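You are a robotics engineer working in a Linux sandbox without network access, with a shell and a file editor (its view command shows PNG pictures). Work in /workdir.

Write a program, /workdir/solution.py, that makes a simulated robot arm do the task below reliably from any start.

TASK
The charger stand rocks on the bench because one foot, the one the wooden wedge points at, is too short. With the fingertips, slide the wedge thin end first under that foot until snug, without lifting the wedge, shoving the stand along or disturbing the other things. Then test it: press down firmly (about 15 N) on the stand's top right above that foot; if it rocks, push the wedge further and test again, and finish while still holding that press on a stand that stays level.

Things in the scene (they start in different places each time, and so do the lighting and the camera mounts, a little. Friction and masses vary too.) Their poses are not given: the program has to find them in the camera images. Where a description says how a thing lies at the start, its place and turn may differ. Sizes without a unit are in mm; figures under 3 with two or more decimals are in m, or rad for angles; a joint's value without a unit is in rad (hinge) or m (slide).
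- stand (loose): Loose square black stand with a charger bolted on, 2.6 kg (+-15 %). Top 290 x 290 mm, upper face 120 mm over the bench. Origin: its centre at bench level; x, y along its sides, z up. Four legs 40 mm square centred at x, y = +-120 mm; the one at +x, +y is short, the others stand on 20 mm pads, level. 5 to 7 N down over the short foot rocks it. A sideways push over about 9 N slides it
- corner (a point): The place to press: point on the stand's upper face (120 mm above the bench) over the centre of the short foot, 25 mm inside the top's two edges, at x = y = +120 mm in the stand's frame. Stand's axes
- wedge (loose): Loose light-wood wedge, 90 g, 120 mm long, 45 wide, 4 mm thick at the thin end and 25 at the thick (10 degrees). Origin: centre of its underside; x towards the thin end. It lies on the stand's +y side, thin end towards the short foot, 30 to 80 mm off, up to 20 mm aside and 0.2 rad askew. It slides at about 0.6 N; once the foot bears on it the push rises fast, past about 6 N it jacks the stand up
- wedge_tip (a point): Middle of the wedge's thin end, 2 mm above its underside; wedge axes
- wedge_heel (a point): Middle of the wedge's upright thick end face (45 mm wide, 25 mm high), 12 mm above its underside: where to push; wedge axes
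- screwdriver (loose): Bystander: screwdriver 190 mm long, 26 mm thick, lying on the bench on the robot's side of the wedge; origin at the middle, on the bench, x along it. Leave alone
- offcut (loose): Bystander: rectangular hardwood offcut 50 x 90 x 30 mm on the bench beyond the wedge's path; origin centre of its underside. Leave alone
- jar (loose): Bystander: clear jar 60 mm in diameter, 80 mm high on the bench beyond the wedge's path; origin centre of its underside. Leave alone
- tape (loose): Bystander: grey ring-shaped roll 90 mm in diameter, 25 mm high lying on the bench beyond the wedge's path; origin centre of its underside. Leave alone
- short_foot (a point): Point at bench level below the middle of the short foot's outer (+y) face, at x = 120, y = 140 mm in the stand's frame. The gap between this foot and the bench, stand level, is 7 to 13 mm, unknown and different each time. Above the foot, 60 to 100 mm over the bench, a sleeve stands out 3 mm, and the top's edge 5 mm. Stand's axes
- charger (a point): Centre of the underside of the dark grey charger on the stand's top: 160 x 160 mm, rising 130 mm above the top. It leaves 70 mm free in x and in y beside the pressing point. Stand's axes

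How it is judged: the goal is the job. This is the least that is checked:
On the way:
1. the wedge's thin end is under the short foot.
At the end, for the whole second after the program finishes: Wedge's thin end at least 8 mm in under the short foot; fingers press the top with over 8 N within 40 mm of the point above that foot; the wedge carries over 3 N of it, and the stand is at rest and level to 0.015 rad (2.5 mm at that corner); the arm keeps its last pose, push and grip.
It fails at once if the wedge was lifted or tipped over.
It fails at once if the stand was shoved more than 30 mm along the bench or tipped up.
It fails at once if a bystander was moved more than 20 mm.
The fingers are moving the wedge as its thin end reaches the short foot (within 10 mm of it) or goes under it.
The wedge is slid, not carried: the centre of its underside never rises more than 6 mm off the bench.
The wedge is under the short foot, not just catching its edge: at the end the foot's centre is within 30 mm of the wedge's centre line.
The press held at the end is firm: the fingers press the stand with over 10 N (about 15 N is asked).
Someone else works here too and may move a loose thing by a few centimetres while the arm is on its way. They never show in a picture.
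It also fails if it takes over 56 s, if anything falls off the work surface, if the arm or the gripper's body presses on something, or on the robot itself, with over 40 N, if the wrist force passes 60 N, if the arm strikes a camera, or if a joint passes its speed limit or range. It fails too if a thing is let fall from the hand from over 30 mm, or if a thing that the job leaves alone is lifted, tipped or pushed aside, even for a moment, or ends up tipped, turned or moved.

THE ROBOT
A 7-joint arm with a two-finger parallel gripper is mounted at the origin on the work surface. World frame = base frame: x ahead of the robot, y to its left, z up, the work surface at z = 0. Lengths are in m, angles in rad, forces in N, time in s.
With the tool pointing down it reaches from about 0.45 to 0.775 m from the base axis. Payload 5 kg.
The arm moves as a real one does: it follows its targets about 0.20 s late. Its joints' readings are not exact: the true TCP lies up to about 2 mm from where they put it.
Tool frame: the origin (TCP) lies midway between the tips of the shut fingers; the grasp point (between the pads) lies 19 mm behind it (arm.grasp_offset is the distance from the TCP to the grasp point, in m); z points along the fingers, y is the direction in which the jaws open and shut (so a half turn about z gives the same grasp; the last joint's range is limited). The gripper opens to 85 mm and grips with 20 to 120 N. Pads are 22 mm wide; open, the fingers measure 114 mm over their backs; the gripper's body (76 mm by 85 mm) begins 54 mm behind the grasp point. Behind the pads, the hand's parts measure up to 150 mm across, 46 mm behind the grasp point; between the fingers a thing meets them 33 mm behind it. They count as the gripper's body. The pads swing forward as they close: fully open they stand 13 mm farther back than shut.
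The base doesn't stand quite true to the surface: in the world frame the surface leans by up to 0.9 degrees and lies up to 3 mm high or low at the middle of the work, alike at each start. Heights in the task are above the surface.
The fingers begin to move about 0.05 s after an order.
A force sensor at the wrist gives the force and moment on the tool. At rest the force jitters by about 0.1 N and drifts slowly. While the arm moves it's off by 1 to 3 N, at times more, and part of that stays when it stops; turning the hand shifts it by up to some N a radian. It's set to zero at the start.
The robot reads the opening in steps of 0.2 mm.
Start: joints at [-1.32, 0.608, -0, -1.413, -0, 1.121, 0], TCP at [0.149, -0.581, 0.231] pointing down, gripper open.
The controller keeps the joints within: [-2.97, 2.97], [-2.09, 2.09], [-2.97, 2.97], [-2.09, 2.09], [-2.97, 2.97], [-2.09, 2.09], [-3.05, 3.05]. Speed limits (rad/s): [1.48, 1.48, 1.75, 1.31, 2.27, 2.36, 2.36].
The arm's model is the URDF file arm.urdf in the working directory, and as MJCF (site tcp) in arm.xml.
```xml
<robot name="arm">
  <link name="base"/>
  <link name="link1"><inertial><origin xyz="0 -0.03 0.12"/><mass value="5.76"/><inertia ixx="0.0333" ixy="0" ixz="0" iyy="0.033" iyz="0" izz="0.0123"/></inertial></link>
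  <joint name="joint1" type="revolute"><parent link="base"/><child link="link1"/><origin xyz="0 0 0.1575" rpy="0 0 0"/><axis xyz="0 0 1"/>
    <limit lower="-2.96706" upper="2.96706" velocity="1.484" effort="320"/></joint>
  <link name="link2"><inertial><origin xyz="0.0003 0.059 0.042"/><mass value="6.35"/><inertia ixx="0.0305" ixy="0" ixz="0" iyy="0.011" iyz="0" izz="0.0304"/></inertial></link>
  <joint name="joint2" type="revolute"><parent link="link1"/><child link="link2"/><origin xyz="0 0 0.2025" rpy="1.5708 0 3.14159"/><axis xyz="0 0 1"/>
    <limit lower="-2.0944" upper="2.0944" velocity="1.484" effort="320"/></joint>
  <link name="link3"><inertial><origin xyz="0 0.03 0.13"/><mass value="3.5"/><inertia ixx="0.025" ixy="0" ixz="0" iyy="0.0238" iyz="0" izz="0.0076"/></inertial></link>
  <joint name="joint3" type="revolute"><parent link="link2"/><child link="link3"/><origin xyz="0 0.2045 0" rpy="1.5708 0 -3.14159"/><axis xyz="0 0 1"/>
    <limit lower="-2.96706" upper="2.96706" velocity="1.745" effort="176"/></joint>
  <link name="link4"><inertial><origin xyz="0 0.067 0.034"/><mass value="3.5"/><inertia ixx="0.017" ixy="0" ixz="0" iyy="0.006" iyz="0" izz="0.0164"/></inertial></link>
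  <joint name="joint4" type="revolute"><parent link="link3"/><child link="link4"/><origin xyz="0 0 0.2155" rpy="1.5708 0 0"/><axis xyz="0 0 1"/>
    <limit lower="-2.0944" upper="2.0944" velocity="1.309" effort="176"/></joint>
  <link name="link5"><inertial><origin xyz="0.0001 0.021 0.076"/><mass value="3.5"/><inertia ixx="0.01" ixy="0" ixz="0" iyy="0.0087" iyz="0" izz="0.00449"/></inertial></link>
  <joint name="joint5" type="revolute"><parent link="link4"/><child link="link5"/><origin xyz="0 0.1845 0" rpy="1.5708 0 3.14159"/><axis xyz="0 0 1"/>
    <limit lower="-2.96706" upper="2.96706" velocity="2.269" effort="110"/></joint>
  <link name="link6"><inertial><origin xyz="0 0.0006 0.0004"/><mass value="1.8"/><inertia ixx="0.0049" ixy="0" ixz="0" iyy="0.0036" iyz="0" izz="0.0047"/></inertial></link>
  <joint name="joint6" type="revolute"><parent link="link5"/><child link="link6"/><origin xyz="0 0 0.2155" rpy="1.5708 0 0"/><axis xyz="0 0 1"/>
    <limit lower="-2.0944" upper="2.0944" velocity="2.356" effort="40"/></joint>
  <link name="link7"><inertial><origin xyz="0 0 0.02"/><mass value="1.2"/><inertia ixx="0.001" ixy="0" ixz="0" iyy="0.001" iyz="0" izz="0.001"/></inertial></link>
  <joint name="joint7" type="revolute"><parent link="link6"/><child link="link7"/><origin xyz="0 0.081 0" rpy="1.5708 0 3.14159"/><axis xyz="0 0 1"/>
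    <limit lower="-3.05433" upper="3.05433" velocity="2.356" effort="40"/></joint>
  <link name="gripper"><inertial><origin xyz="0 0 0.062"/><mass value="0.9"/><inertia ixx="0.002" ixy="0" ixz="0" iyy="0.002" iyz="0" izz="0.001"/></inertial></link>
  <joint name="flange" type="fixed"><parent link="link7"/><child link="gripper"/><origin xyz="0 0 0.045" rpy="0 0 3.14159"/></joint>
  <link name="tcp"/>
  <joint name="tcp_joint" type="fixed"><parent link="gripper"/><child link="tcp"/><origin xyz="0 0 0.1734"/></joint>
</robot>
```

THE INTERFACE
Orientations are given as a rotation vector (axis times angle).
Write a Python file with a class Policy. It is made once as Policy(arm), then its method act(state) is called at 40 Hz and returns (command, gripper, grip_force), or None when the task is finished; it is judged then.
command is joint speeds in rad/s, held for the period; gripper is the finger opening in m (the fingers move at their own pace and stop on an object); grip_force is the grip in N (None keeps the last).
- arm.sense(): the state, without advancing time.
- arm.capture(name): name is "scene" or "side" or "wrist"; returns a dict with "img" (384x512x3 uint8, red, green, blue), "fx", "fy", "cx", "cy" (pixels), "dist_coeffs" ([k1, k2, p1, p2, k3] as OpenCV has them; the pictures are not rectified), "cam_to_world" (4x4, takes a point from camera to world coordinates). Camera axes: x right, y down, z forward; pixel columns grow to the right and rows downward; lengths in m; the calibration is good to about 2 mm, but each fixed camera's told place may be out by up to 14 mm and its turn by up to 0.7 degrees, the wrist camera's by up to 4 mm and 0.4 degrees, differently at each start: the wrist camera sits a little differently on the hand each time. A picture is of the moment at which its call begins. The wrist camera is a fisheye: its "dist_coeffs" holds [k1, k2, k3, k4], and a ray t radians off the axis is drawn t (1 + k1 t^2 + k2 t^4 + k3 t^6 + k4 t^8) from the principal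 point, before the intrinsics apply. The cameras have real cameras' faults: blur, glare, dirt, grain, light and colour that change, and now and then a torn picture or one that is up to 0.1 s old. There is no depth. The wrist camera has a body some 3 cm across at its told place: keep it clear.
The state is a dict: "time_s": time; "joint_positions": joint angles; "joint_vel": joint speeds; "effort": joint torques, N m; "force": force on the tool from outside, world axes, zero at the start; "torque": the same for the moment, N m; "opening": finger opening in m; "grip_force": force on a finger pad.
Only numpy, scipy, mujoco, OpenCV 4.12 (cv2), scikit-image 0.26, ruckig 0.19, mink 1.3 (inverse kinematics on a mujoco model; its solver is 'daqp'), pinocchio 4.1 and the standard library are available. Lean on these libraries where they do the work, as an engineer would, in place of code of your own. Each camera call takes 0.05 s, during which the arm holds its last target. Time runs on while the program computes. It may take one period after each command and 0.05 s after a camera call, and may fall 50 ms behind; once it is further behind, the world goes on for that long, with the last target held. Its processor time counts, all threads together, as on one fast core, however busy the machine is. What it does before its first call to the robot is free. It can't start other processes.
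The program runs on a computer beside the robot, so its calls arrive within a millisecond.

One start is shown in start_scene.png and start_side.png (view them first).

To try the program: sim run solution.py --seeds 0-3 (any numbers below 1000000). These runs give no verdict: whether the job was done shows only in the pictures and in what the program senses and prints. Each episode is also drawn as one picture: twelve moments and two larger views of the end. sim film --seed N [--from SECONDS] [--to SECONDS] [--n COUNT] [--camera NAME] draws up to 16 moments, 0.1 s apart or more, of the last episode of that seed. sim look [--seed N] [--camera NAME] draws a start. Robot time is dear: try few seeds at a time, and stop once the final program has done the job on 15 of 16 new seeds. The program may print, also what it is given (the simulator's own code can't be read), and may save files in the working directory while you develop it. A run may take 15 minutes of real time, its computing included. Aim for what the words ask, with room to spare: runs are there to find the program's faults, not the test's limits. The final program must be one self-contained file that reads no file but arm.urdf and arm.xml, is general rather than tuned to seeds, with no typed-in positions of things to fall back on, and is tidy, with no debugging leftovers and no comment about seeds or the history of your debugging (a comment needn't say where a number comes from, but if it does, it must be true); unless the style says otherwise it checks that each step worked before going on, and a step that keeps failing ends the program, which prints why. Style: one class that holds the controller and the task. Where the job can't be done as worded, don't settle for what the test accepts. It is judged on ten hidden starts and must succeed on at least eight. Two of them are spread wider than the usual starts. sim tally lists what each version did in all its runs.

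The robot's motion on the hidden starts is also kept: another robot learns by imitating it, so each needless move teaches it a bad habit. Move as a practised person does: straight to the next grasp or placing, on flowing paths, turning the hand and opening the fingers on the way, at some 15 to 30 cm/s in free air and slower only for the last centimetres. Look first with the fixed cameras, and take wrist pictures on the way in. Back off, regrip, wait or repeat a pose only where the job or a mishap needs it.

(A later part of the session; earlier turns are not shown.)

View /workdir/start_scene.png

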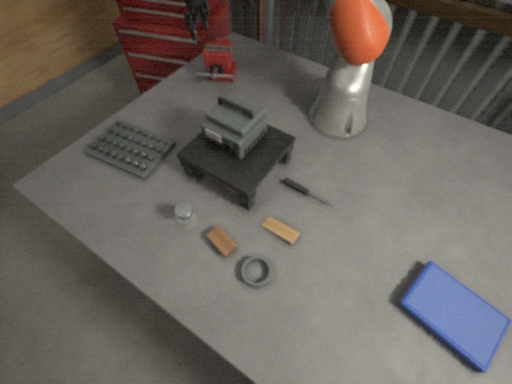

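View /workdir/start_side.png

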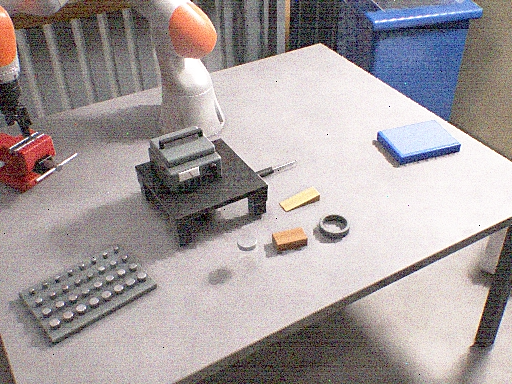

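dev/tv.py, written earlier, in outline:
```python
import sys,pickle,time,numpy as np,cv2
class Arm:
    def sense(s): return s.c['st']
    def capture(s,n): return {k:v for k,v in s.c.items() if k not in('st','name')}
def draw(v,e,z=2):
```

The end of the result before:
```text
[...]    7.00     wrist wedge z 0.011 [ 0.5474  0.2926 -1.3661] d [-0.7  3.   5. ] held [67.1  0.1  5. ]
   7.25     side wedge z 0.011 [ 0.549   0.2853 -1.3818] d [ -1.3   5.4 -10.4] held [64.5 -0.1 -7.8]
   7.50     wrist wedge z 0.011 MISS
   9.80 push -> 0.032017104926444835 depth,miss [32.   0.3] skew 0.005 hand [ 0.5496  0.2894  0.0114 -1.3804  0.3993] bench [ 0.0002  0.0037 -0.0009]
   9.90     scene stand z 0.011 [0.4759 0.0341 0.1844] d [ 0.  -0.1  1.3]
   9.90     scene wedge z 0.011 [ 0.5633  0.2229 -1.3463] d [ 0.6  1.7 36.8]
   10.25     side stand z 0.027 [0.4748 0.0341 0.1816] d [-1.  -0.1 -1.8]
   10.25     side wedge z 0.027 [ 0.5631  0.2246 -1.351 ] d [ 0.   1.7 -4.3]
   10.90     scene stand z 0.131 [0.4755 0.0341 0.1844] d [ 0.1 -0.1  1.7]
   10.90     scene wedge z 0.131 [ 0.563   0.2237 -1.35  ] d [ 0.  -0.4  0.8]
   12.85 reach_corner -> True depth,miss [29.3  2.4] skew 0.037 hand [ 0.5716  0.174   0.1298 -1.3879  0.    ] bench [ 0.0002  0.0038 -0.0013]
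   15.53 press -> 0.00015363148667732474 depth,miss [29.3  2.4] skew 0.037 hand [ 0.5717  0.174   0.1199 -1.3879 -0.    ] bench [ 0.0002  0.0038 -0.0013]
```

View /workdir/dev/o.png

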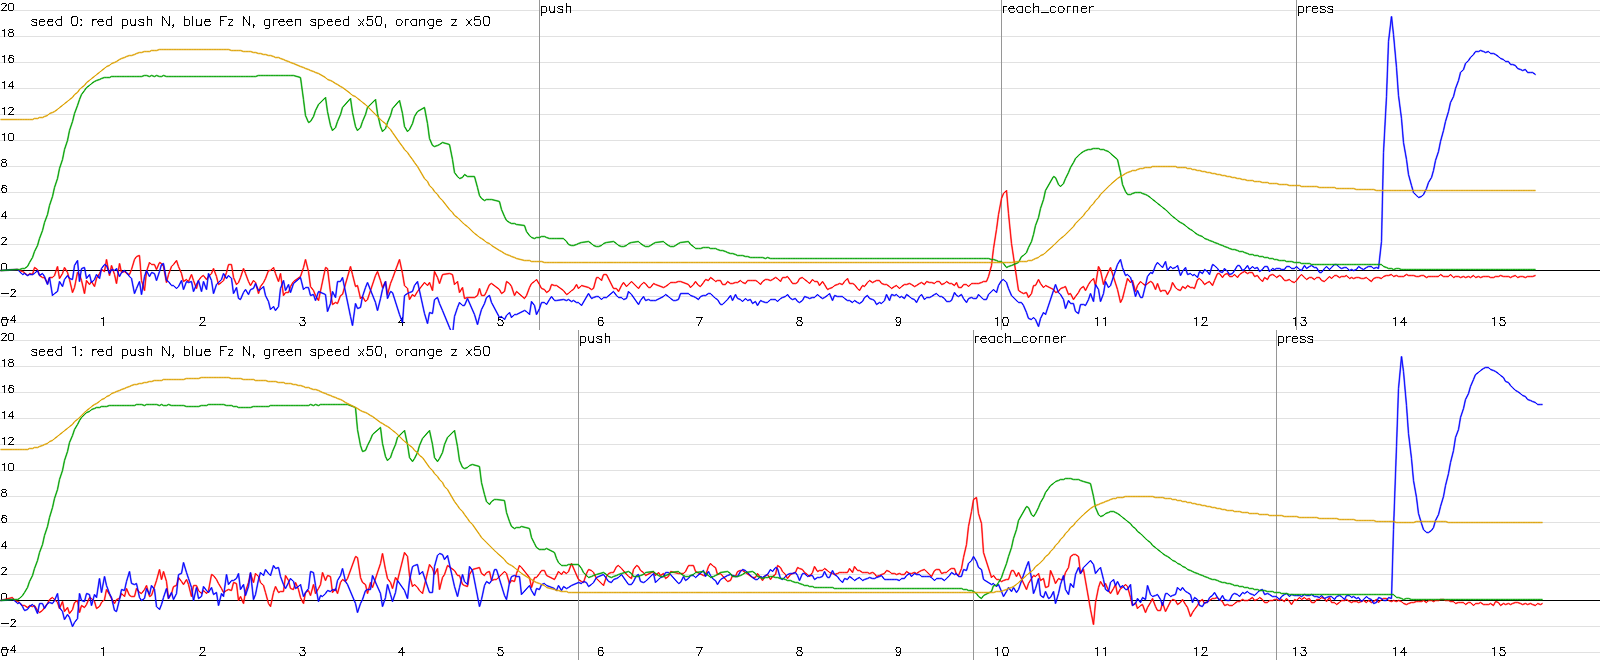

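```bash
cd /workdir && cat > dev/x.py <<'E'
from tv import *
ims=[]
for s in (0,1):
    log,pics,ev=pickle.load(open(f'dev/runs/s{s}.pkl','rb'))
    for c in pics:
        if c['name']=='wrist' and 2.9<c['st']['time_s']<4.6:
            e=c['est'].copy(); e[:]=log[-1]['est']; c['features']=S.feature_images(c['img']); e[3:6]=c['est'][3:6]
            r=[]
            for a in np.arange(-.04,.16,.01):
                e[-1]=a; p,o=S.outline(c,e,'stand'); uv=S.pixels(c,e,'stand',p); n=3*(S.pixels(c,e,'stand',o)-uv)
                r.append(np.tanh((S.sample(c['features']['stand'],(uv-n)[None])-S.sample(c['features']['stand'],(uv+n)[None]))/.18).mean())
            e[-1]=-.04+.01*np.argmax(r); print(s,c['st']['time_s'],c['twist'],'age',e[-1],max(r)); ims.append(draw(c,e))
    i=[k for k,l in enumerate(log) if l['ph']=='reach_corner'][0]
    d=S.heading(log[i]['hand'][3])
    for l in log[i-12:i+8]: print('%.3f push %.2f hand %.2f tgt %.2f'%(l['t'],-l['f'][:2]@d,(l['hand']-log[i]['hand'])[:2]@d*1e3,(l['pose']-log[i]['hand'])[:2]@d*1e3))
i=[k for k,l in enumerate(log) if l['ph']=='press' and l['f'][2]>2][0]
for l in log[i-3:i+24]+log[i+24::4]: print('%.3f F %s hand %.3f tgt %.3f'%(l['t'],l['f'],l['hand'][2]*1e3,l['pose'][2]*1e3))
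sheet(ims)
E
python dev/x.py
```

View /workdir/dev/o.png

View /workdir/pics/film_19_0.png

```text
0 2.95 [-0.157   0.2615  0.0685  0.1273 -0.0065  0.0995] age -0.03 0.28039342
0 3.45 [-0.118   0.2165  0.101   0.0995  0.0039  0.0868] age 0.0 0.30873862
0 3.95 [-0.0734  0.1574  0.1899  0.0665 -0.0006  0.0533] age 0.010000000000000002 0.4511442
0 4.45 [-0.0132  0.0193  0.196   0.0091  0.002   0.0091] age 0.0 0.83830625
9.775 push -1.04 hand -4.97 tgt -1.00
9.800 push -1.01 hand -4.52 tgt -0.55
9.825 push -1.02 hand -4.07 tgt -0.10
9.850 push -1.03 hand -3.62 tgt 0.35
9.875 push -0.94 hand -3.17 tgt 0.80
9.900 push -0.87 hand -2.72 tgt 1.25
9.925 push -0.90 hand -2.27 tgt 1.70
9.950 push -0.50 hand -1.83 tgt 2.15
9.975 push 0.35 hand -1.40 tgt 2.60
10.000 push 1.67 hand -1.02 tgt 3.05
10.025 push 3.09 hand -0.66 tgt 1.19
10.050 push 4.30 hand -0.32 tgt -0.66
10.075 push 5.54 hand 0.00 tgt -1.02
10.100 push 5.92 hand 0.25 tgt -1.72
10.125 push 6.09 hand 0.33 tgt -2.68
10.150 push 4.36 hand 0.21 tgt -3.80
10.175 push 2.02 hand 0.04 tgt -4.94
10.250 push -1.56 hand -0.75 tgt -6.00
10.275 push -1.72 hand -1.20 tgt -6.94
10.300 push -1.79 hand -1.70 tgt -7.75
1 3.5 [-0.1526  0.2617  0.0815  0.1075 -0.0026  0.0104] age -0.010000000000000002 0.63863283
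1 4.0 [-0.1216  0.1975  0.1231  0.0819 -0.0013  0.0049] age 0.010000000000000002 0.4696831
1 4.5 [-0.0525  0.1156  0.2223  0.0353 -0.0029  0.0088] age 0.030000000000000006 0.7406495
9.500 push 2.13 hand -5.00 tgt -1.04
9.525 push 2.12 hand -4.55 tgt -0.59
9.550 push 2.36 hand -4.10 tgt -0.14
9.575 push 2.45 hand -3.65 tgt 0.31
9.600 push 2.40 hand -3.20 tgt 0.76
9.625 push 1.93 hand -2.75 tgt 1.21
9.650 push 1.90 hand -2.30 tgt 1.66
9.675 push 2.43 hand -1.85 tgt 2.11
9.700 push 3.28 hand -1.43 tgt 2.56
9.725 push 4.25 hand -1.04 tgt 3.01
9.750 push 5.67 hand -0.68 tgt 1.17
9.775 push 6.79 hand -0.33 tgt -0.68
9.800 push 7.76 hand 0.00 tgt -1.04
9.825 push 7.86 hand 0.26 tgt -1.74
9.850 push 6.63 hand 0.39 tgt -2.70
9.875 push 5.90 hand 0.33 tgt -3.82
9.900 push 3.69 hand 0.15 tgt -4.96
9.975 push 1.72 hand -0.71 tgt -6.02
10.000 push 1.91 hand -1.21 tgt -6.96
10.025 push 1.54 hand -1.71 tgt -7.77
13.950 F [-0.3224  0.0422 -0.0013] hand 120.642 tgt 118.891
13.975 F [-0.0507 -0.0443  0.1603] hand 120.442 tgt 118.691
14.000 F [-0.1244 -0.1018  0.0888] hand 120.244 tgt 118.491
14.025 F [-0.6922 -0.149   5.4506] hand 120.051 tgt 119.271
14.050 F [-2.3998 -0.5241 11.7761] hand 119.952 tgt 120.051
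14.075 F [-3.7124 -0.7437 16.2971] hand 119.879 tgt 120.044
14.100 F [-4.6915 -0.9706 18.7009] hand 119.843 tgt 120.054
14.125 F [-4.4948 -1.0819 17.6119] hand 119.857 tgt 120.067
14.150 F [-4.0663 -1.0756 14.9694] hand 119.897 tgt 120.072
14.175 F [-3.7784 -0.9558 12.8218] hand 119.937 tgt 120.064
14.200 F [-3.4558 -0.8648 10.8597] hand 119.965 tgt 120.046
14.225 F [-3.0881 -0.7755  9.1877] hand 119.994 tgt 120.018
14.250 F [-2.6911 -0.6508  7.9149] hand 120.021 tgt 119.984
14.275 F [-2.37   -0.5195  6.6444] hand 120.039 tgt 119.943
14.300 F [-2.0794 -0.5329  5.8787] hand 120.052 tgt 119.897
14.325 F [-1.9625 -0.4342  5.4478] hand 120.064 tgt 119.848
14.350 F [-1.8462 -0.5087  5.1682] hand 120.068 tgt 119.797
14.375 F [-1.8734 -0.3765  5.1773] hand 120.071 tgt 119.746
14.400 F [-1.8443 -0.4125  5.34  ] hand 120.064 tgt 119.695
14.425 F [-1.8175 -0.4797  5.6053] hand 120.054 tgt 119.645
14.450 F [-2.163  -0.4544  6.0856] hand 120.049 tgt 119.597
14.475 F [-2.0532 -0.3869  6.5885] hand 120.040 tgt 119.551
14.500 F [-2.1627 -0.3336  7.1908] hand 120.023 tgt 119.508
14.525 F [-2.2932 -0.4113  7.9974] hand 120.012 tgt 119.469
14.550 F [-2.4132 -0.5106  8.8277] hand 120.000 tgt 119.434
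14.575 F [-2.6198 -0.5017  9.7049] hand 119.984 tgt 119.403
14.600 F [-2.8125 -0.6361 10.5964] hand 119.969 tgt 119.376
14.625 F [-3.0531 -0.6925 11.4862] hand 119.955 tgt 119.354
14.725 F [-4.0075 -0.915  14.7223] hand 119.902 tgt 119.309
14.825 F [-4.572  -1.2398 16.9677] hand 119.870 tgt 119.318
14.925 F [-4.8556 -1.2653 17.8422] hand 119.853 tgt 119.358
15.025 F [-4.8389 -1.2916 17.6913] hand 119.860 tgt 119.405
15.125 F [-4.8168 -1.1901 17.1343] hand 119.869 tgt 119.444
15.225 F [-4.743  -1.1421 16.3734] hand 119.878 tgt 119.469
15.325 F [-4.6137 -1.1705 15.7357] hand 119.887 tgt 119.480
15.425 F [-4.4315 -1.1897 15.2784] hand 119.895 tgt 119.481
15.525 F [-4.4723 -1.0732 15.0021] hand 119.897 tgt 119.476
```

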